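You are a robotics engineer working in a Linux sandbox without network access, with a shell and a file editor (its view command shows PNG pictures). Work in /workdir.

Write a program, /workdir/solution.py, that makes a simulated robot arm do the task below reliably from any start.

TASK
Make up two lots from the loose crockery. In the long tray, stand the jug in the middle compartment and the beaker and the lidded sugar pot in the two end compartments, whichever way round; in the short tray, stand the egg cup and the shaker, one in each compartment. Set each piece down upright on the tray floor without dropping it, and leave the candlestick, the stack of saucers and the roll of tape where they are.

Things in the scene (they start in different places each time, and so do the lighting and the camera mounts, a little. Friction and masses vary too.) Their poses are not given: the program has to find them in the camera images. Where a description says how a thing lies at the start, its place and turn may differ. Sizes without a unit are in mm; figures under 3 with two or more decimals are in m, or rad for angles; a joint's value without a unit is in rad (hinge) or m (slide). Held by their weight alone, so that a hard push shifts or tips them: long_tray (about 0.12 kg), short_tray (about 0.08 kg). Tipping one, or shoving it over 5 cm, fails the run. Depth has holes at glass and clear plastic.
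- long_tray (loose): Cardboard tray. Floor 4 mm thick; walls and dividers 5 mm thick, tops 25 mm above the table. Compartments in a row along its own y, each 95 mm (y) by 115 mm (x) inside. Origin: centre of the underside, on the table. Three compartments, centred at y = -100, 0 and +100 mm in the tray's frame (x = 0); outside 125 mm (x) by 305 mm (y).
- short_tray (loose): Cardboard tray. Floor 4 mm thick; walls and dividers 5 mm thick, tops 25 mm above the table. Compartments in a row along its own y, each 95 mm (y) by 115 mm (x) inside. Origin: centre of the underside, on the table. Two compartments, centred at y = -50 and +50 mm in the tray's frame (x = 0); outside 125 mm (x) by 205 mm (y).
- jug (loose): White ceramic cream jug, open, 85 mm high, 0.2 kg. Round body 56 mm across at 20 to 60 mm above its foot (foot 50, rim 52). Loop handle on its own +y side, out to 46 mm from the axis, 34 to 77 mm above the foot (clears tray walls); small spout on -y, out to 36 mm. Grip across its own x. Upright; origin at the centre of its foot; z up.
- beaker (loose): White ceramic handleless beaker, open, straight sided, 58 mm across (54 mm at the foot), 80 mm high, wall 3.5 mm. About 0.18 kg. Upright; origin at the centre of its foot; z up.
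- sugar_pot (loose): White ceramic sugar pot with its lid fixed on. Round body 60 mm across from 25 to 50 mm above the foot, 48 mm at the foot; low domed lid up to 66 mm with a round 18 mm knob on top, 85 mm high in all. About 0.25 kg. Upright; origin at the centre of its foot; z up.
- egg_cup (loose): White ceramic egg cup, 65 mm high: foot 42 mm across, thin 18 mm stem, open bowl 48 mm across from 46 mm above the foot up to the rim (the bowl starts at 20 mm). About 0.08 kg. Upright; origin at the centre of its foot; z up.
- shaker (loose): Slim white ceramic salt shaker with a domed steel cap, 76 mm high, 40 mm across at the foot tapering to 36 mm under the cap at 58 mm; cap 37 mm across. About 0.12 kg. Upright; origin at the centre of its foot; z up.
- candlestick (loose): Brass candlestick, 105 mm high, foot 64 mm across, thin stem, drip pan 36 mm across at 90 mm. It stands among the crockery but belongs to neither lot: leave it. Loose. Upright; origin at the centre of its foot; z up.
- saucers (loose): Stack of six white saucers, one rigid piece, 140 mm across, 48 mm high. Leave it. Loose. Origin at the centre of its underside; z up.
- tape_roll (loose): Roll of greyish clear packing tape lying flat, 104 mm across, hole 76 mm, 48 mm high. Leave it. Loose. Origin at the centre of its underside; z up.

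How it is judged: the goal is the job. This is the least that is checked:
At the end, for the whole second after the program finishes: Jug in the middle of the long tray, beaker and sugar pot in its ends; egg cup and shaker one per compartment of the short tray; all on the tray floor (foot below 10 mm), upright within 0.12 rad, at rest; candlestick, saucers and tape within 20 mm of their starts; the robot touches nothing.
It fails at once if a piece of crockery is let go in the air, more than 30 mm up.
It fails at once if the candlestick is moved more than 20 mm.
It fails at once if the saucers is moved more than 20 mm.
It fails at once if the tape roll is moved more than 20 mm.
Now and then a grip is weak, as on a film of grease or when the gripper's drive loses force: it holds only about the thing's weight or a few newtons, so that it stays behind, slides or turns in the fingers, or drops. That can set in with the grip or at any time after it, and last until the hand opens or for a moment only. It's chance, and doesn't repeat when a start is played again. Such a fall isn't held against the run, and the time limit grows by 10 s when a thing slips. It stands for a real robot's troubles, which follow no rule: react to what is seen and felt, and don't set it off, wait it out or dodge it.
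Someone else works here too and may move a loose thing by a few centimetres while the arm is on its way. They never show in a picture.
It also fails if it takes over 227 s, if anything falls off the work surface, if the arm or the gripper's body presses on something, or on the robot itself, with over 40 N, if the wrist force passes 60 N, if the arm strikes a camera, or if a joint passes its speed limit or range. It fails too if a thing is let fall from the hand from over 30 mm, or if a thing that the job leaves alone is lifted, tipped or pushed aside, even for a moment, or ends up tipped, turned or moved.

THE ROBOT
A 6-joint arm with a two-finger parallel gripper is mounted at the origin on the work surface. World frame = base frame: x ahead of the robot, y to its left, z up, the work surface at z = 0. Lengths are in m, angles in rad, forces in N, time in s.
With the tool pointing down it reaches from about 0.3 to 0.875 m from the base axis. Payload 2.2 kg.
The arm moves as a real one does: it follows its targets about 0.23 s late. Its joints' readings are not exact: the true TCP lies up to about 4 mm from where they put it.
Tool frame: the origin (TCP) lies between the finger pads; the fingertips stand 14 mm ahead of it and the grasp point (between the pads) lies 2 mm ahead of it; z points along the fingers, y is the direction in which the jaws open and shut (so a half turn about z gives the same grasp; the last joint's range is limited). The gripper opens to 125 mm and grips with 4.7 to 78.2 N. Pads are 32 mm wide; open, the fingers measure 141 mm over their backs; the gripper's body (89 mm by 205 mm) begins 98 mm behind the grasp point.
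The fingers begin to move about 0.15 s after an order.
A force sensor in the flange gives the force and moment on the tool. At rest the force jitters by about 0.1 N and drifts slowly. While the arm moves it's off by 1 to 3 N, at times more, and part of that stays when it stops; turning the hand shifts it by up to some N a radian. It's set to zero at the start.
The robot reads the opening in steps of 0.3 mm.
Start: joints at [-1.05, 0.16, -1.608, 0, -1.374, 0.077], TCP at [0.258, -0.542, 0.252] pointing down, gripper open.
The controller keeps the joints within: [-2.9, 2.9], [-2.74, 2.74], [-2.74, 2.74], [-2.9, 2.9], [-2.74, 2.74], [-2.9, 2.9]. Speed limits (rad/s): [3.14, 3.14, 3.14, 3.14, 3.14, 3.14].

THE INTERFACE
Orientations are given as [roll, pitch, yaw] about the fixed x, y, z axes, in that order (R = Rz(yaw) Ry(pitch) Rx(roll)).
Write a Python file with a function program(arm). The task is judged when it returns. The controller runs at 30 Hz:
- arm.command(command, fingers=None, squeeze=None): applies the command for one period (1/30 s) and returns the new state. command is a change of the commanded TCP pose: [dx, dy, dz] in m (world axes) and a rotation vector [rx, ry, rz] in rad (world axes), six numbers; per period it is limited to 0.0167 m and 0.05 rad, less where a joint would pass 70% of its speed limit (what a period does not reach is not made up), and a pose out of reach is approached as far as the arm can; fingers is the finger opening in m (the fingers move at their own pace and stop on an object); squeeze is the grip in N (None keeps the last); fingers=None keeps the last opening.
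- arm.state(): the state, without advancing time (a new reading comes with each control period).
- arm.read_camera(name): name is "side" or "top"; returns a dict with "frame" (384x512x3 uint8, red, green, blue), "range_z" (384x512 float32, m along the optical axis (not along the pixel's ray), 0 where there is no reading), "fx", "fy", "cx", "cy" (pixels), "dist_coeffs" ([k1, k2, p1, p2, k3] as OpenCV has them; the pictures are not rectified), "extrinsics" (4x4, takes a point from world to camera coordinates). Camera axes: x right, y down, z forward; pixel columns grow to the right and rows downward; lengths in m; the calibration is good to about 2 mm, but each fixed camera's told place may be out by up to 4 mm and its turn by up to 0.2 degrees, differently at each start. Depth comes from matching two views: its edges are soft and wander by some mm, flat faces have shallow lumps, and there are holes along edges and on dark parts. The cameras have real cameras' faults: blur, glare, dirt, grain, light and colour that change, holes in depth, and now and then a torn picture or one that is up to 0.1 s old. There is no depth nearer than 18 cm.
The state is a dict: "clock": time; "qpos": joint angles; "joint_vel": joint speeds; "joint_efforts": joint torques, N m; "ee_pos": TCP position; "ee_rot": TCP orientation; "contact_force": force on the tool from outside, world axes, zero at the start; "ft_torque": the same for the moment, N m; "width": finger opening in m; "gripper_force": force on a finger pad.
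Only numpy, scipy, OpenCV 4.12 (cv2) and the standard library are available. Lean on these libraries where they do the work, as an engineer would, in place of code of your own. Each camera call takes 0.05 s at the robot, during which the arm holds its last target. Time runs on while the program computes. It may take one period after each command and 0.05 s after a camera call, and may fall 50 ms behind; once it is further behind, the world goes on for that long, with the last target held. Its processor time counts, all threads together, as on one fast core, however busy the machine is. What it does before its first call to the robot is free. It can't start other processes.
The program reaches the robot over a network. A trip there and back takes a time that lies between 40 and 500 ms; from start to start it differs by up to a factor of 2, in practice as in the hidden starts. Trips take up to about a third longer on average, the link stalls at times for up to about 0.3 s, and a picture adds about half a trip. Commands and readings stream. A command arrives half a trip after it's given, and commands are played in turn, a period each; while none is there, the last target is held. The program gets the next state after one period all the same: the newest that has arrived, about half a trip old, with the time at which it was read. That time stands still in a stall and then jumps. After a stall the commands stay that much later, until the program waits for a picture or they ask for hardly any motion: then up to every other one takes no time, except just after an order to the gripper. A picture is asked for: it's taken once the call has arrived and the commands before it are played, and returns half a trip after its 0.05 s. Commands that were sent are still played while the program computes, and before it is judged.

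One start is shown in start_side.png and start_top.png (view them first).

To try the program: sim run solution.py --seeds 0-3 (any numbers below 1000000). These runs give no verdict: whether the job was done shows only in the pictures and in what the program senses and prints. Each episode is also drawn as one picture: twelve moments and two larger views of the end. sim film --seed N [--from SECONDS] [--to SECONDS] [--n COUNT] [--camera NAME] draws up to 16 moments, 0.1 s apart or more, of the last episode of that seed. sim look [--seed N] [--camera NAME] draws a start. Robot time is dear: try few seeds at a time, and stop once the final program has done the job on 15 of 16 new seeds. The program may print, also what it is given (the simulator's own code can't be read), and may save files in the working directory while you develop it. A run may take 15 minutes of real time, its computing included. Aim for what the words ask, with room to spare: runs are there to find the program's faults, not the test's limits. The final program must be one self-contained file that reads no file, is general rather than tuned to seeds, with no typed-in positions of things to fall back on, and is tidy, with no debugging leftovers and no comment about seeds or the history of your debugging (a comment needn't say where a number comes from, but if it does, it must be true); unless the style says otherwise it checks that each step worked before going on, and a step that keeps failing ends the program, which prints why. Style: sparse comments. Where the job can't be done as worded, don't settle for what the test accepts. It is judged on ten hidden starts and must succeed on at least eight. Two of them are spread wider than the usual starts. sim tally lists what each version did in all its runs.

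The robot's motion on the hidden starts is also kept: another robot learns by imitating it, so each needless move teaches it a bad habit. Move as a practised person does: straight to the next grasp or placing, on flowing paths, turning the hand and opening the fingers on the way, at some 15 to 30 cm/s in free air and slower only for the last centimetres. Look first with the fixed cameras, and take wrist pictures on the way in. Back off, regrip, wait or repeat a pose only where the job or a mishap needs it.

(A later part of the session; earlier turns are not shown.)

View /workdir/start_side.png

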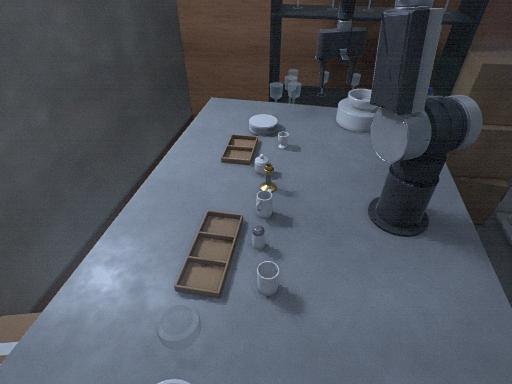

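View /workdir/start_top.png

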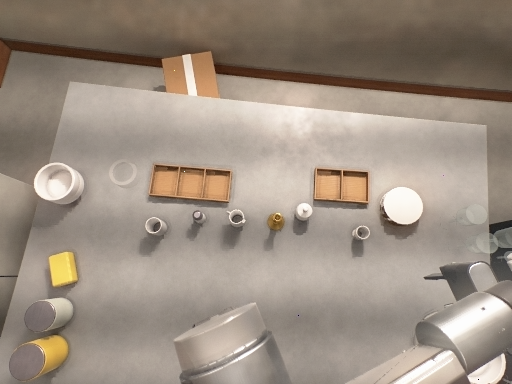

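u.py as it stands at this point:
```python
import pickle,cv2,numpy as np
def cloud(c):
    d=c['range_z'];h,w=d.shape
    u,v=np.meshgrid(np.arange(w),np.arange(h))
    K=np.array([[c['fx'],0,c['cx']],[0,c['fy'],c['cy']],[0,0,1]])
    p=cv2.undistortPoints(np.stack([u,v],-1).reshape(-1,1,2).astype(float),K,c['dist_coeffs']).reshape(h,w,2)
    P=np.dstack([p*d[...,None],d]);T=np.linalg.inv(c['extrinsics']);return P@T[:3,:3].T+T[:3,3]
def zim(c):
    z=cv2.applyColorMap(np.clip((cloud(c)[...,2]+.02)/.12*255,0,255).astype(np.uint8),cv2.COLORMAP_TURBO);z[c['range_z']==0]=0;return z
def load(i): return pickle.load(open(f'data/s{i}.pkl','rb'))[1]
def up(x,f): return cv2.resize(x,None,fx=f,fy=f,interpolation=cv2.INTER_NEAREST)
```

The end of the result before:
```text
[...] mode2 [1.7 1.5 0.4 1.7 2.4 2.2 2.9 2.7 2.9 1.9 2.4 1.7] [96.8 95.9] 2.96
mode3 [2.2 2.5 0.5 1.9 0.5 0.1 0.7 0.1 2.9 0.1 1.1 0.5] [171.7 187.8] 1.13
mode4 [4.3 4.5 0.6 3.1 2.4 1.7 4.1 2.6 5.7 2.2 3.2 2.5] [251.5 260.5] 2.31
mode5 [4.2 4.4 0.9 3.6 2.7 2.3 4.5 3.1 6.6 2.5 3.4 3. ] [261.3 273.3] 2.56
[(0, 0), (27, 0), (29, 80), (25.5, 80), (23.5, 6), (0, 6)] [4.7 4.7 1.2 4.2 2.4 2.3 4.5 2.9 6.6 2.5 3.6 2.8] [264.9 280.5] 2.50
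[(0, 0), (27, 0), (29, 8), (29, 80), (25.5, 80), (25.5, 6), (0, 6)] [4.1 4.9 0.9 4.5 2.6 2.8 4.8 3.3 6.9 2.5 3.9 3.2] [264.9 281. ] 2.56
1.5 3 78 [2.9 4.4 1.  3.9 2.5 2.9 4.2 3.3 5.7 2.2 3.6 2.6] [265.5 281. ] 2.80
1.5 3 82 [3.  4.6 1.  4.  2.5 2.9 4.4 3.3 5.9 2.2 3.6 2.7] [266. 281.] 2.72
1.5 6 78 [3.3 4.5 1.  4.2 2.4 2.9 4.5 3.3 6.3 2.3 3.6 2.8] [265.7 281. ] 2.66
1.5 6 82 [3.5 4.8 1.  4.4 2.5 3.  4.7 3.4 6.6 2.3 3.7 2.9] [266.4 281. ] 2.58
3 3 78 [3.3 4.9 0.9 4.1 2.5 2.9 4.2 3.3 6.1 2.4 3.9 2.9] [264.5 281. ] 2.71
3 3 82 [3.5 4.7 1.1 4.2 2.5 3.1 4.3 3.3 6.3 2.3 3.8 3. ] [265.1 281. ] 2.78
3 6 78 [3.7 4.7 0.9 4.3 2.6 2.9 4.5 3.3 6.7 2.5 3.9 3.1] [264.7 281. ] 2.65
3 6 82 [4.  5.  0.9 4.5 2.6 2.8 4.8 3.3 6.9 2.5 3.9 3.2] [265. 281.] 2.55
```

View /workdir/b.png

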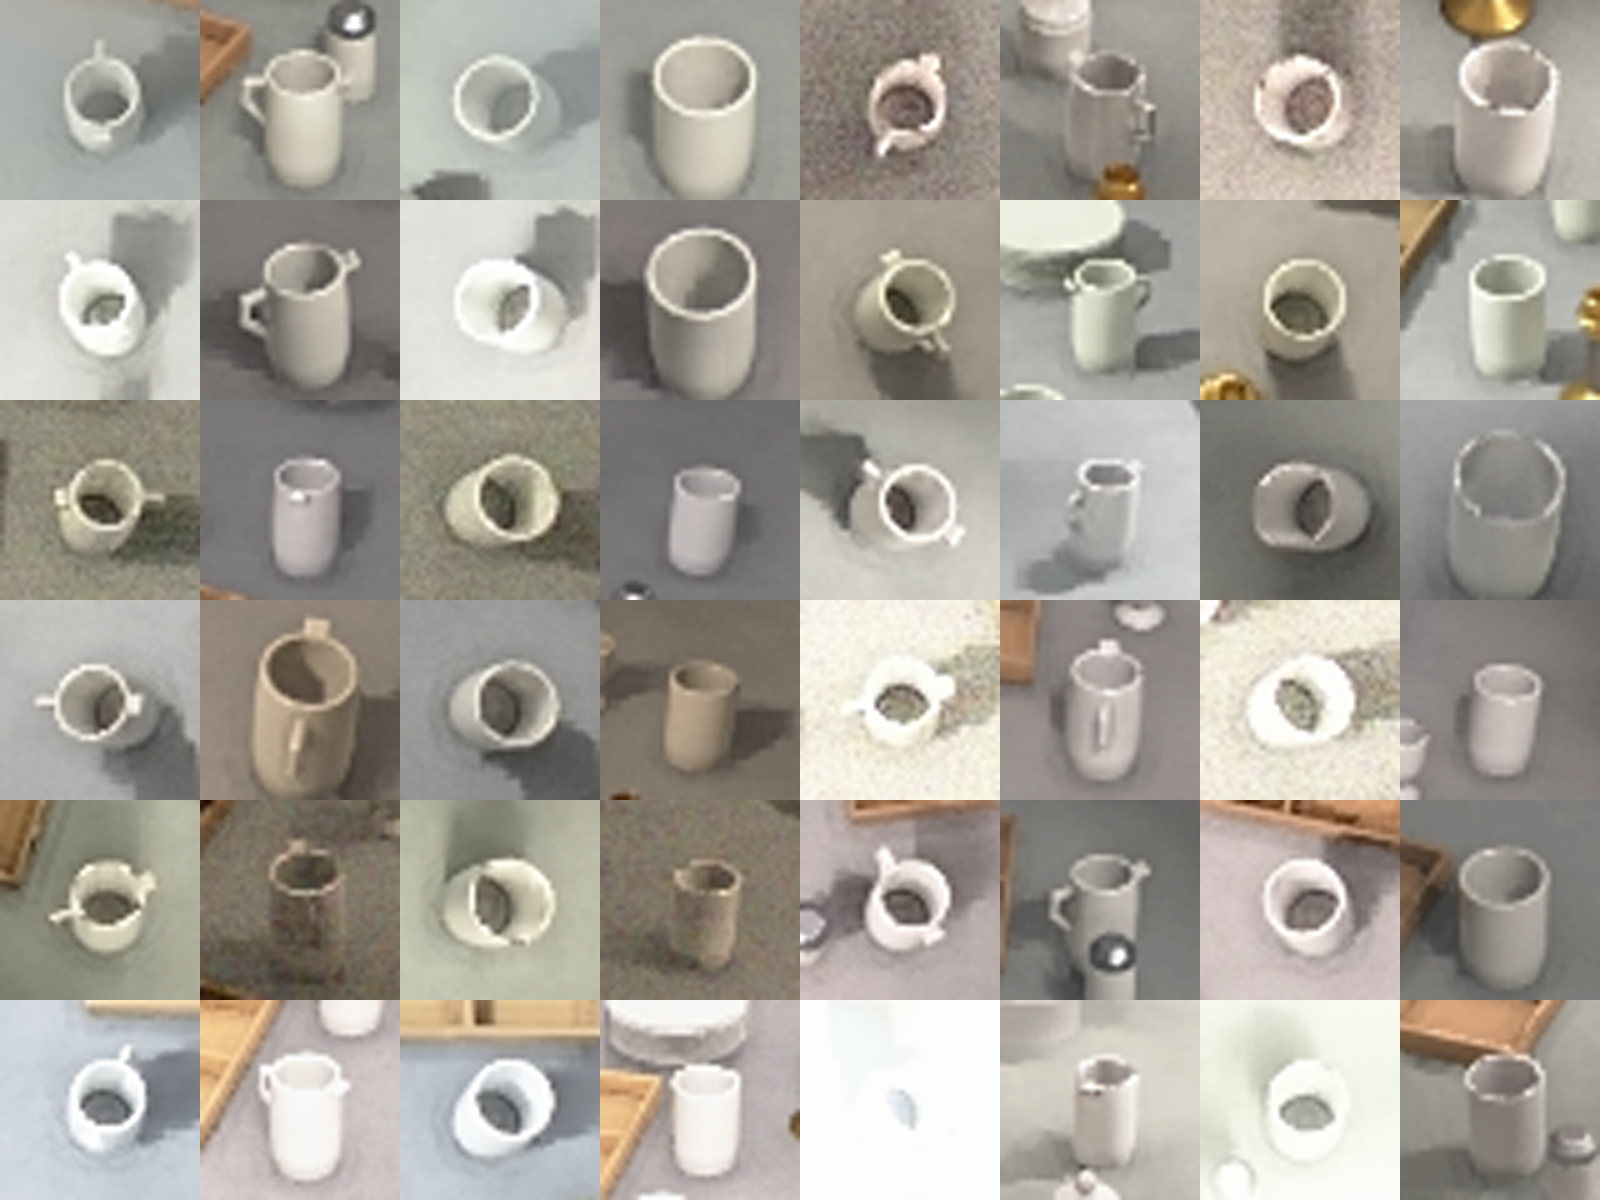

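```bash
cd /workdir; export OMP_NUM_THREADS=1 OPENBLAS_NUM_THREADS=1; cp perc.py probe.py; cat >> probe.py <<'E'
import pickle,time
def program(arm):
    a=[arm.read_camera(n) for n in ("top","side","top")]
    ct,cs=Camera(a[0]),Camera(a[1])
    th,q=survey(View(ct,a[::2]),View(cs,a[1:2]))
    s=arm.state(); p=s['ee_pos'].copy(); L=[]; pics=[]
    print(s['clock'])
    def step(d,**k):
        nonlocal p
        p=p+d; s=arm.command([*d,0,0,0],**k); L.append((p.copy(),s,k)); return s
    def go(t,T,**k):
        d=np.array(t)-p; n=int(T*30); u=np.linspace(0,1,n+1); u=u*u*(3-2*u)
        for x in np.diff(u): step(d*x,**k)
    def wait(T,**k):
        for _ in range(int(T*30)): step(np.zeros(3),**k)
    xy=th['beaker'].xy
    go([*xy,.16],4,fingers=.095); pics.append([arm.read_camera(n) for n in ("side","top")]); wait(.5)
    go([*xy,.057],1); wait(.7); wait(1.5,fingers=.048,squeeze=15)
    go([*xy,.12],.6); wait(1); pics.append([arm.read_camera(n) for n in ("side","top")])
    go([*xy,.06],1); wait(.5)
    for i in range(4): go(p-[0,0,.002],.2); wait(.7)
    wait(1,fingers=.08); go([*xy,.16],1); wait(.6)
    pickle.dump((L,pics,a),open('probe.pkl','wb'))
E
sim run probe.py --seeds 0; python3 - <<'E'
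from u import *
np.set_printoptions(precision=1,suppress=True,linewidth=200)
L,pics,a=pickle.load(open('probe.pkl','rb'))
for i,(p,s,k) in enumerate(L):
    if (i%3==0 and i>110) or i%15==0 or 185<i<235: print(i,'%.2f'%s['clock'],p*1000,(s['ee_pos']-p)*1000,s['contact_force'],'%.1f %.1f'%(s['width']*1000,s['gripper_force']),k.get('fingers'))
print(s['ee_rot']*100,s['qpos']*100)
cv2.imwrite('a.png',np.vstack([np.hstack([c['frame'][...,::-1] for c in P]+[zim(c) for c in P]) for P in pics]))
E
```

View /workdir/a.png

```text
seed 0: ran (23.94 s, 0.75 s of it while the program computed)
  peaks (forces smoothed over 0.04 s; joint_speed as a share of its limit): {'wrist_N': 29.89, 'joint_speed': 0.28}
  printed:
    2.4917
seed 0 drawn, picture: /workdir/pics/film_13_0.png
1 run
0 2.52 [ 258.4 -541.1  252.3] [-0.  -0.2  0. ] [-0.1 -0.3 -0.1] 125.2 0.0 0.095
15 3.04 [ 267.1 -500.3  247.9] [ -8.8 -41.    4.5] [-0.1 -0.1 -0.1] 125.2 0.0 0.095
30 3.50 [ 288.4 -401.4  237. ] [ -26.2 -119.7   13.5] [ 0.3 -0.1 -0.8] 95.0 0.0 0.095
45 3.98 [ 317.8 -264.4  222. ] [ -40.9 -190.    21.7] [-0.6 -0.9 -0.2] 95.0 0.0 0.095
60 4.53 [ 351.2 -108.8  205. ] [ -44.  -209.1   24.9] [ 0.5  1.2 -1.1] 95.0 0.0 0.095
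75 5.01 [384.3  45.4 188.1] [ -45.  -221.    26.3] [ 1.3 -1.3  0.1] 95.0 0.0 0.095
90 5.52 [412.9 178.5 173.6] [ -41.7 -197.1   23.1] [-2.  -1.4  1.7] 95.0 0.0 0.095
105 6.05 [432.7 270.7 163.5] [ -30.1 -137.7   16.2] [-0.1  0.   0.3] 95.0 0.0 0.095
111 6.22 [437.2 291.7 161.2] [ -25.8 -115.9   13.7] [-1.5 -1.6  0.4] 95.0 0.0 0.095
114 6.35 [438.6 298.2 160.5] [-21.5 -94.8  11.3] [-0.9 -0.4  1. ] 95.0 0.0 0.095
117 6.44 [439.4 301.8 160.1] [-18.4 -79.9   9.6] [-0.9  0.2 -1. ] 95.0 0.0 0.095
120 7.92 [439.5 302.5 160. ] [-0.7 -0.7  0.2] [ 0.   0.3 -0.2] 95.0 0.0 None
123 8.01 [439.5 302.5 160. ] [-0.7 -0.6  0.2] [ 0.1 -0.2 -0. ] 95.0 0.0 None
126 8.09 [439.5 302.5 160. ] [-0.7 -0.6  0.2] [ 0.1  0.  -0.1] 95.0 0.0 None
129 8.19 [439.5 302.5 160. ] [-0.7 -0.6  0.2] [ 0.2 -0.1  0. ] 95.0 0.0 None
132 8.28 [439.5 302.5 160. ] [-0.7 -0.6  0.2] [ 0.3 -0.  -0.4] 95.0 0.0 None
135 8.37 [439.5 302.5 159.7] [-0.7 -0.6  0.5] [ 0.2 -0.2 -0.4] 95.0 0.0 None
138 8.53 [439.5 302.5 155. ] [-0.7 -0.6  5.2] [-0.1 -0.1 -0.2] 95.0 0.0 None
141 8.61 [439.5 302.5 145.8] [-0.7 -0.6 14.4] [ 0.  -0.2 -0. ] 95.0 0.0 None
144 8.72 [439.5 302.5 133.3] [-0.7 -0.6 26.9] [ 0.2 -0.2 -0.1] 95.0 0.0 None
147 8.82 [439.5 302.5 118.7] [-0.7 -0.6 41.4] [-0.1 -0.  -0.4] 95.0 0.0 None
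150 8.92 [439.5 302.5 103.4] [-0.7 -0.6 56.8] [-0.  -0.3 -0.2] 95.0 0.0 None
153 9.01 [439.5 302.5  88.4] [-0.  -0.1 71.4] [-0.3 -0.3  0.6] 95.0 0.0 None
156 9.12 [439.5 302.5  75.1] [ 1.3  0.9 81.7] [-0.4 -0.4  1.7] 95.0 0.0 None
159 9.22 [439.5 302.5  64.6] [ 0.6  0.4 83.6] [-0.7 -1.1 -0. ] 95.0 0.0 None
162 9.32 [439.5 302.5  58.3] [-0.5 -0.5 78.4] [-0.3 -0.1 -0.4] 95.0 0.0 None
165 9.40 [439.5 302.5  57. ] [-0.3 -0.3 70.3] [-1.2 -0.2  1.7] 95.0 0.0 None
168 9.50 [439.5 302.5  57. ] [-0.2 -0.3 56.8] [-0.9  0.2  0.6] 95.0 0.0 None
171 9.62 [439.5 302.5  57. ] [-0.6 -0.6 39.6] [ 1.5 -0.   0.7] 95.0 0.0 None
174 9.72 [439.5 302.5  57. ] [-0.8 -0.8 24.8] [-0.5  0.  -1. ] 95.0 0.0 None
177 9.80 [439.5 302.5  57. ] [-0.9 -0.9 16.1] [-0.1  0.4  0. ] 95.0 0.0 None
180 9.88 [439.5 302.5  57. ] [-1.1 -1.   9.4] [-0.7  0.2 -0.4] 95.0 0.0 None
183 9.97 [439.5 302.5  57. ] [-0.9 -0.8  4.2] [-1.1  0.2 -0.4] 95.0 0.0 None
186 10.10 [439.5 302.5  57. ] [-0.5 -0.4  1.8] [-0.   0.2  0.3] 95.0 0.0 0.048
187 10.13 [439.5 302.5  57. ] [-0.4 -0.3  1.6] [ 0.3  0.3 -0.2] 95.0 0.0 0.048
188 10.17 [439.5 302.5  57. ] [-0.3 -0.3  1.4] [-0.3  0.5  0.2] 95.0 0.0 0.048
189 10.20 [439.5 302.5  57. ] [-0.3 -0.3  1.2] [-0.2  0.2  0.1] 95.0 0.0 0.048
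190 10.23 [439.5 302.5  57. ] [-0.3 -0.3  1.1] [-0.3  0.2  0.2] 95.0 0.0 0.048
191 10.27 [439.5 302.5  57. ] [-0.3 -0.3  1. ] [-0.2  0.2 -0. ] 95.0 0.0 0.048
192 10.32 [439.5 302.5  57. ] [-0.4 -0.3  0.8] [-0.2 -0.3  0.2] 95.0 0.0 0.048
193 10.35 [439.5 302.5  57. ] [-0.4 -0.4  0.7] [-0.1 -0.2  0.2] 95.0 0.0 0.048
194 10.38 [439.5 302.5  57. ] [-0.4 -0.4  0.6] [-0.3  0.   0.2] 95.0 0.0 0.048
195 10.41 [439.5 302.5  57. ] [-0.5 -0.4  0.6] [-0.4  0.1  0.4] 95.0 0.0 0.048
196 10.44 [439.5 302.5  57. ] [-0.5 -0.4  0.5] [-0.2  0.4  0.4] 95.0 0.0 0.048
197 10.47 [439.5 302.5  57. ] [-0.5 -0.5  0.5] [ 0.  -0.1  0.4] 95.0 0.0 0.048
198 10.53 [439.5 302.5  57. ] [-0.6 -0.5  0.4] [-0.2  0.1  0.2] 95.0 0.0 0.048
199 10.56 [439.5 302.5  57. ] [-0.6 -0.5  0.3] [-0.3  0.3  0.4] 95.0 0.0 0.048
200 10.59 [439.5 302.5  57. ] [-0.6 -0.5  0.3] [0.1 0.3 0.4] 95.0 0.0 0.048
201 10.62 [439.5 302.5  57. ] [-0.6 -0.5  0.3] [-0.2  0.1  0.4] 95.0 0.0 0.048
202 10.66 [439.5 302.5  57. ] [-0.6 -0.5  0.3] [ 0.2 -0.1  0.3] 93.0 0.0 0.048
203 10.69 [439.5 302.5  57. ] [-0.6 -0.6  0.2] [-0.1  0.2  0.5] 87.5 0.0 0.048
204 10.72 [439.5 302.5  57. ] [-0.6 -0.6  0.2] [-0.1  0.1  0.5] 82.0 0.0 0.048
205 10.72 [439.5 302.5  57. ] [-0.6 -0.6  0.2] [-0.3 -0.1  0.2] 79.9 0.0 0.048
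206 10.76 [439.5 302.5  57. ] [-0.6 -0.6  0.2] [-0.2 -0.1  0.3] 71.7 0.0 0.048
207 10.79 [439.5 302.5  57. ] [-0.6 -0.6  0.2] [-2.4 -1.5  1.4] 62.8 2.3 0.048
208 10.82 [439.5 302.5  57. ] [-0.5 -0.4  0.3] [-0.9 -1.  -0.8] 58.3 15.0 0.048
209 10.88 [439.5 302.5  57. ] [-0.6 -0.4  0.3] [-0.3 -0.1 -0.1] 58.3 15.0 0.048
210 10.91 [439.5 302.5  57. ] [-0.6 -0.5  0.2] [-0.4  0.   1.9] 58.3 15.0 0.048
211 10.94 [439.5 302.5  57. ] [-0.5 -0.5  0.2] [-0.5  0.   0.9] 58.3 15.0 0.048
212 10.97 [439.5 302.5  57. ] [-0.6 -0.4  0.2] [-0.5 -0.3  1. ] 58.3 15.0 0.048
213 11.01 [439.5 302.5  57. ] [-0.6 -0.5  0.2] [-0.6  0.1  1. ] 58.3 15.0 0.048
214 11.05 [439.5 302.5  57. ] [-0.6 -0.5  0.2] [-0.6  0.2  0.9] 58.3 15.0 0.048
215 11.08 [439.5 302.5  57. ] [-0.6 -0.4  0.2] [-0.5 -0.2  0.8] 58.3 15.0 0.048
216 11.12 [439.5 302.5  57. ] [-0.6 -0.5  0.2] [-0.9 -0.   0.9] 58.3 15.0 0.048
217 11.15 [439.5 302.5  57. ] [-0.6 -0.5  0.2] [-0.7  0.1  0.7] 58.3 15.0 0.048
218 11.18 [439.5 302.5  57. ] [-0.6 -0.5  0.2] [-0.6  0.1  0.8] 58.3 15.0 0.048
219 11.22 [439.5 302.5  57. ] [-0.6 -0.5  0.2] [-0.9  0.3  0.5] 58.3 15.0 0.048
220 11.25 [439.5 302.5  57. ] [-0.6 -0.5  0.2] [-0.7 -0.   0.8] 58.3 15.0 0.048
221 11.29 [439.5 302.5  57. ] [-0.6 -0.5  0.2] [-0.8  0.   0.7] 58.3 15.0 0.048
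222 11.32 [439.5 302.5  57. ] [-0.6 -0.5  0.2] [-0.9  0.2  0.9] 58.3 15.0 0.048
223 11.36 [439.5 302.5  57. ] [-0.6 -0.5  0.2] [-0.9  0.2  1. ] 58.3 15.0 0.048
224 11.38 [439.5 302.5  57. ] [-0.6 -0.5  0.2] [-0.8 -0.2  0.7] 58.3 15.0 0.048
225 11.41 [439.5 302.5  57. ] [-0.6 -0.5  0.2] [-0.6 -0.2  0.9] 58.3 15.0 0.048
226 11.44 [439.5 302.5  57. ] [-0.6 -0.5  0.2] [-0.7 -0.   0.8] 58.3 15.0 0.048
227 11.47 [439.5 302.5  57. ] [-0.6 -0.5  0.2] [-0.9  0.1  0.8] 58.3 15.0 0.048
228 11.50 [439.5 302.5  57. ] [-0.6 -0.5  0.2] [-0.9  0.2  1. ] 58.3 15.0 0.048
229 11.53 [439.5 302.5  57. ] [-0.6 -0.5  0.2] [-1.  -0.1  1.9] 58.3 15.0 0.048
230 11.58 [439.5 302.5  57. ] [-0.6 -0.5  0.2] [-0.8 -0.1  1.6] 58.3 15.0 0.048
231 11.62 [439.5 302.5  57.6] [-0.6 -0.5 -0.3] [-1.   0.   1.5] 58.3 15.0 None
232 11.65 [439.5 302.5  59.2] [-0.6 -0.5 -1.9] [-0.9  0.3  1.9] 58.3 15.0 None
233 11.68 [439.5 302.5  61.7] [-0.6 -0.5 -4.4] [-0.8  0.2  1.9] 58.3 15.0 None
234 11.72 [439.5 302.5  65. ] [-0.6 -0.5 -7.7] [-1.   0.1  1.7] 58.3 15.0 None
237 11.81 [439.5 302.5  78.2] [ -0.6  -0.5 -20.9] [-0.9  0.1  1.7] 58.3 15.0 None
240 11.89 [439.5 302.5  93.7] [ -0.6  -0.5 -36.5] [-0.4 -0.2  1.6] 58.3 15.0 None
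243 11.94 [439.5 302.5 108.1] [ -0.6  -0.5 -50.9] [-0.9  0.3  1.8] 58.3 15.0 None
246 12.06 [439.5 302.5 117.8] [ -0.6  -0.5 -60.6] [-0.6  0.1  1.8] 58.3 15.0 None
249 12.21 [439.5 302.5 120. ] [ -0.6  -0.5 -62.7] [-0.1  0.5 -0.6] 58.3 15.0 None
252 12.29 [439.5 302.5 120. ] [ -2.8  -2.2 -61.3] [-0.5  0.  -4. ] 58.3 15.0 None
255 12.40 [439.5 302.5 120. ] [ -3.4  -2.6 -51.8] [-1.7  0.3 -4.8] 58.3 15.0 None
258 12.50 [439.5 302.5 120. ] [ -1.3  -0.8 -36.9] [-0.3  1.6 -2.8] 58.3 15.0 None
261 12.60 [439.5 302.5 120. ] [ -0.3  -0.1 -21.9] [ 0.4  1.2 -1.3] 58.3 15.0 None
264 12.72 [439.5 302.5 120. ] [ 0.1  0.3 -7.7] [-0.2 -0.1 -1. ] 58.3 15.0 None
267 12.82 [439.5 302.5 120. ] [-0.1  0.1 -2.7] [ 0.1  0.2 -1.9] 58.3 15.0 None
270 12.93 [439.5 302.5 120. ] [-1.1 -0.7 -1.6] [-0.2 -0.3 -2.6] 58.3 15.0 None
273 12.99 [439.5 302.5 120. ] [-1.3 -0.8 -1.3] [-0.  -0.4 -2.2] 58.3 15.0 None
276 13.12 [439.5 302.5 120. ] [-1.1 -0.7 -0.7] [-0.   0.  -2.2] 58.3 15.0 None
279 14.51 [439.5 302.5 119.8] [-0.7 -0.6  0.3] [-0.4  0.3 -2.4] 58.3 15.0 None
282 14.57 [439.5 302.5 117.1] [-0.7 -0.6  3.1] [-0.3  0.  -2.2] 58.3 15.0 None
285 14.72 [439.5 302.5 111.7] [-0.7 -0.6  8.4] [-0.3 -0.1 -2.3] 58.3 15.0 None
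288 14.82 [439.5 302.5 104.4] [-0.7 -0.6 15.7] [-0.5 -0.  -2.6] 58.3 15.0 None
291 14.93 [439.5 302.5  96. ] [-0.7 -0.6 24.2] [-0.2  0.  -2.6] 58.3 15.0 None
294 14.97 [439.5 302.5  87. ] [-0.7 -0.6 33.1] [-0.4  0.1 -2.5] 58.3 15.0 None
297 15.12 [439.5 302.5  78.3] [-0.7 -0.6 41.9] [-0.5 -0.1 -2.5] 58.3 15.0 None
300 15.21 [439.5 302.5  70.5] [ 0.5  0.4 48.5] [-0.4 -0.1 -1.4] 58.3 15.0 None
303 15.32 [439.5 302.5  64.4] [ 0.5  0.4 49.3] [-0.5  0.2 -2.3] 58.3 15.0 None
306 15.39 [439.5 302.5  60.8] [-0.4 -0.3 48.1] [-0.1 -1.  -1.5] 58.3 15.0 None
309 15.49 [439.5 302.5  60. ] [-0.2 -0.2 41.8] [-0.5 -0.  -1.1] 58.3 15.0 None
312 15.61 [439.5 302.5  60. ] [-0.6 -0.5 31.9] [ 0.6 -0.1 -1.7] 58.3 15.0 None
315 15.71 [439.5 302.5  60. ] [-0.7 -0.7 23.2] [ 0.7  0.1 -1.1] 58.3 15.0 None
318 15.82 [439.5 302.5  60. ] [-0.8 -0.7 14.6] [-0.  0. -2.] 58.3 15.0 None
321 15.92 [439.5 302.5  60. ] [-0.9 -0.8  8. ] [ 0.5  0.4 -3. ] 58.3 15.0 None
324 16.00 [439.5 302.5  59.9] [-0.9 -0.8  4.3] [-0.2  0.1 -1.9] 58.3 15.0 None
327 16.07 [439.5 302.5  58.5] [-0.9 -0.8  3.6] [-0.  -0.1 -2.1] 58.3 15.0 None
330 16.21 [439.5 302.5  58. ] [-0.5 -0.5  3. ] [-0.3 -0.2 -2.2] 58.3 15.0 None
333 16.32 [439.5 302.5  58. ] [-0.4 -0.4  2.7] [-0.4 -0.  -1.7] 58.3 15.0 None
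336 16.39 [439.5 302.5  58. ] [-0.5 -0.5  2.6] [-0.5 -0.1 -1.7] 58.3 15.0 None
339 16.52 [439.5 302.5  58. ] [-0.5 -0.5  2.3] [-0.3  0.3 -1.6] 58.3 15.0 None
342 16.62 [439.5 302.5  58. ] [-0.5 -0.5  1.8] [-0.2  0.3 -2. ] 58.3 15.0 None
345 16.67 [439.5 302.5  58. ] [-0.5 -0.5  1.4] [-0.3  0.4 -1.7] 58.3 15.0 None
348 16.74 [439.5 302.5  58. ] [-0.7 -0.7  0.7] [-0.3  0.2 -2.1] 58.3 15.0 None
351 16.90 [439.5 302.5  57.9] [-0.7 -0.6  0.4] [ 0.2  0.2 -2. ] 58.3 15.0 None
354 17.01 [439.5 302.5  56.5] [-0.7 -0.6  1.7] [ 0.  -0.1 -2.1] 58.3 15.0 None
357 17.12 [439.5 302.5  56. ] [-0.6 -0.6  2.2] [ 0. -0. -2.] 58.3 15.0 None
360 17.22 [439.5 302.5  56. ] [-0.6 -0.6  2.2] [-0.  -0.  -2.1] 58.3 15.0 None
363 17.31 [439.5 302.5  56. ] [-0.6 -0.6  2.2] [-0.3 -0.  -2.2] 58.3 15.0 None
366 17.41 [439.5 302.5  56. ] [-0.6 -0.6  2.2] [ 0.2  0.  -2.2] 58.3 15.0 None
369 17.48 [439.5 302.5  56. ] [-0.6 -0.6  2.2] [-0.1  0.3 -2.2] 58.3 15.0 None
372 17.55 [439.5 302.5  56. ] [-0.4 -0.4  1.9] [ 0.1  0.2 -2.4] 58.3 15.0 None
375 17.73 [439.5 302.5  56. ] [-0.3 -0.4  1.2] [-1.7 -0.1  2.9] 58.3 15.0 None
378 17.80 [439.5 302.5  55.9] [-0.3 -0.4  1.4] [-1.8 -0.1  4.5] 58.3 15.0 None
381 17.88 [439.5 302.5  54.5] [-0.3 -0.4  2.7] [-2.2 -0.7  5.5] 58.3 15.0 None
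384 18.01 [439.5 302.5  54. ] [-0.3 -0.4  3.2] [-2.4 -0.8  6.5] 58.3 15.0 None
387 18.10 [439.5 302.5  54. ] [-0.3 -0.4  3.2] [-2.2 -0.9  6.2] 58.3 15.0 None
390 18.22 [439.5 302.5  54. ] [-0.3 -0.4  3.2] [-2.3 -0.8  6.4] 58.3 15.0 None
393 18.32 [439.5 302.5  54. ] [-0.3 -0.4  3.2] [-2.4 -1.   6.7] 58.3 15.0 None
396 18.37 [439.5 302.5  54. ] [-0.3 -0.4  3.2] [-3.1 -1.1  8.8] 58.3 15.0 None
399 18.46 [439.5 302.5  54. ] [-0.2 -0.3  3.1] [-3.7 -1.5 12.8] 58.3 15.0 None
402 18.62 [439.5 302.5  54. ] [-0.  -0.3  3.1] [-4.5 -1.9 17. ] 58.3 15.0 None
405 18.68 [439.5 302.5  53.9] [-0.  -0.3  3.2] [-4.7 -1.9 17.8] 58.3 15.0 None
408 18.78 [439.5 302.5  52.5] [-0.  -0.3  4.6] [-4.7 -1.9 18.2] 58.3 15.0 None
411 18.91 [439.5 302.5  52. ] [-0.  -0.3  5.1] [-4.6 -2.1 18.2] 58.3 15.0 None
414 19.02 [439.5 302.5  52. ] [-0.  -0.2  5.1] [-4.7 -2.3 18.2] 58.3 15.0 None
417 19.11 [439.5 302.5  52. ] [-0.  -0.3  5.1] [-4.6 -2.3 18.4] 58.3 15.0 None
420 19.19 [439.5 302.5  52. ] [-0.  -0.3  5.1] [-4.7 -2.1 18.2] 58.3 15.0 None
423 19.32 [439.5 302.5  52. ] [-0.  -0.2  5.1] [-5.1 -2.1 19.3] 58.3 15.0 None
426 19.40 [439.5 302.5  52. ] [ 0.  -0.2  5. ] [-6.3 -3.1 22.8] 58.3 15.0 None
429 19.52 [439.5 302.5  52. ] [ 0.3 -0.1  5. ] [-6.1 -2.9 27. ] 58.3 15.0 None
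432 19.62 [439.5 302.5  52. ] [ 0.4 -0.   5. ] [-6.3 -3.  28.6] 58.3 15.0 0.08
435 19.71 [439.5 302.5  52. ] [ 0.4 -0.   5. ] [-6.7 -3.1 29.2] 58.3 15.0 0.08
438 19.77 [439.5 302.5  52. ] [ 0.4 -0.1  5. ] [-6.8 -3.2 29.1] 58.3 15.0 0.08
441 19.88 [439.5 302.5  52. ] [ 0.4 -0.1  5. ] [-6.6 -3.  29.3] 58.3 15.0 0.08
444 20.01 [439.5 302.5  52. ] [ 0.4 -0.1  5. ] [-6.8 -3.1 29. ] 58.3 15.0 0.08
447 20.12 [439.5 302.5  52. ] [ 0.4 -0.1  5. ] [-6.8 -3.2 29.2] 58.3 15.0 0.08
450 20.23 [439.5 302.5  52. ] [-0.4 -0.5  0.1] [-0.9 -0.4 -2.1] 72.7 0.0 0.08
453 20.31 [439.5 302.5  52. ] [-0.5 -0.4 -0.3] [-0.1  1.4  0. ] 78.9 0.0 0.08
456 20.38 [439.5 302.5  52. ] [-0.6 -0.7 -0.3] [-0.  -0.3  0.3] 79.6 0.0 0.08
459 20.47 [439.5 302.5  52. ] [-0.8 -0.8 -0.4] [-0.4 -0.5 -0.2] 79.9 0.0 0.08
462 20.61 [439.5 302.5  52.4] [-0.8 -0.8 -0.8] [ 0.   0.2 -0.3] 79.9 0.0 None
465 20.71 [439.5 302.5  57.2] [-0.5 -0.6 -5.5] [ 0.3  0.6 -0.2] 79.9 0.0 None
468 20.82 [439.5 302.5  66.9] [ -0.8  -0.8 -15.3] [-0.2  0.1 -0.1] 79.9 0.0 None
471 20.92 [439.5 302.5  80. ] [ -0.6  -0.6 -28.3] [-0.5  0.5  0. ] 79.9 0.0 None
474 21.02 [439.5 302.5  95.3] [ -0.7  -0.7 -43.7] [-0.5  0.3  0.1] 79.9 0.0 None
477 21.12 [439.5 302.5 111.4] [ -0.6  -0.6 -59.7] [-0.2  0.4 -0.1] 79.9 0.0 None
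480 21.23 [439.5 302.5 127.1] [ -0.8  -0.8 -75.4] [ 0.8  0.1 -0.2] 79.9 0.0 None
483 21.32 [439.5 302.5 141.1] [ -2.4  -2.1 -87.2] [-0.2 -0.3 -1.3] 79.9 0.0 None
486 21.42 [439.5 302.5 152. ] [ -2.3  -2.  -91.3] [-0.2  0.9 -0.6] 79.9 0.0 None
489 21.50 [439.5 302.5 158.6] [ -1.3  -1.1 -88.2] [-0.1  0.3 -1.4] 79.9 0.0 None
492 21.62 [439.5 302.5 160. ] [ -0.6  -0.6 -72.1] [ 0.4  0.4 -0.6] 79.9 0.0 None
495 21.67 [439.5 302.5 160. ] [ -0.5  -0.5 -65.8] [-0.1  1.  -1.1] 79.9 0.0 None
498 21.77 [439.5 302.5 160. ] [ -0.3  -0.3 -50.3] [0.2 1.4 0.7] 79.9 0.0 None
501 21.92 [439.5 302.5 160. ] [ -0.1  -0.2 -28.1] [-0.2  0.8  1.7] 79.9 0.0 None
504 22.02 [439.5 302.5 160. ] [ -0.1  -0.2 -15.8] [ 0.1  0.5 -0.1] 79.9 0.0 None
507 22.12 [439.5 302.5 160. ] [-0.1 -0.2 -7.1] [ 0.4 -0.3  0.4] 79.9 0.0 None
[-314.     0.  -112.7] [  68.9    6.9 -189.5   -0.  -117.6  181.6]
```

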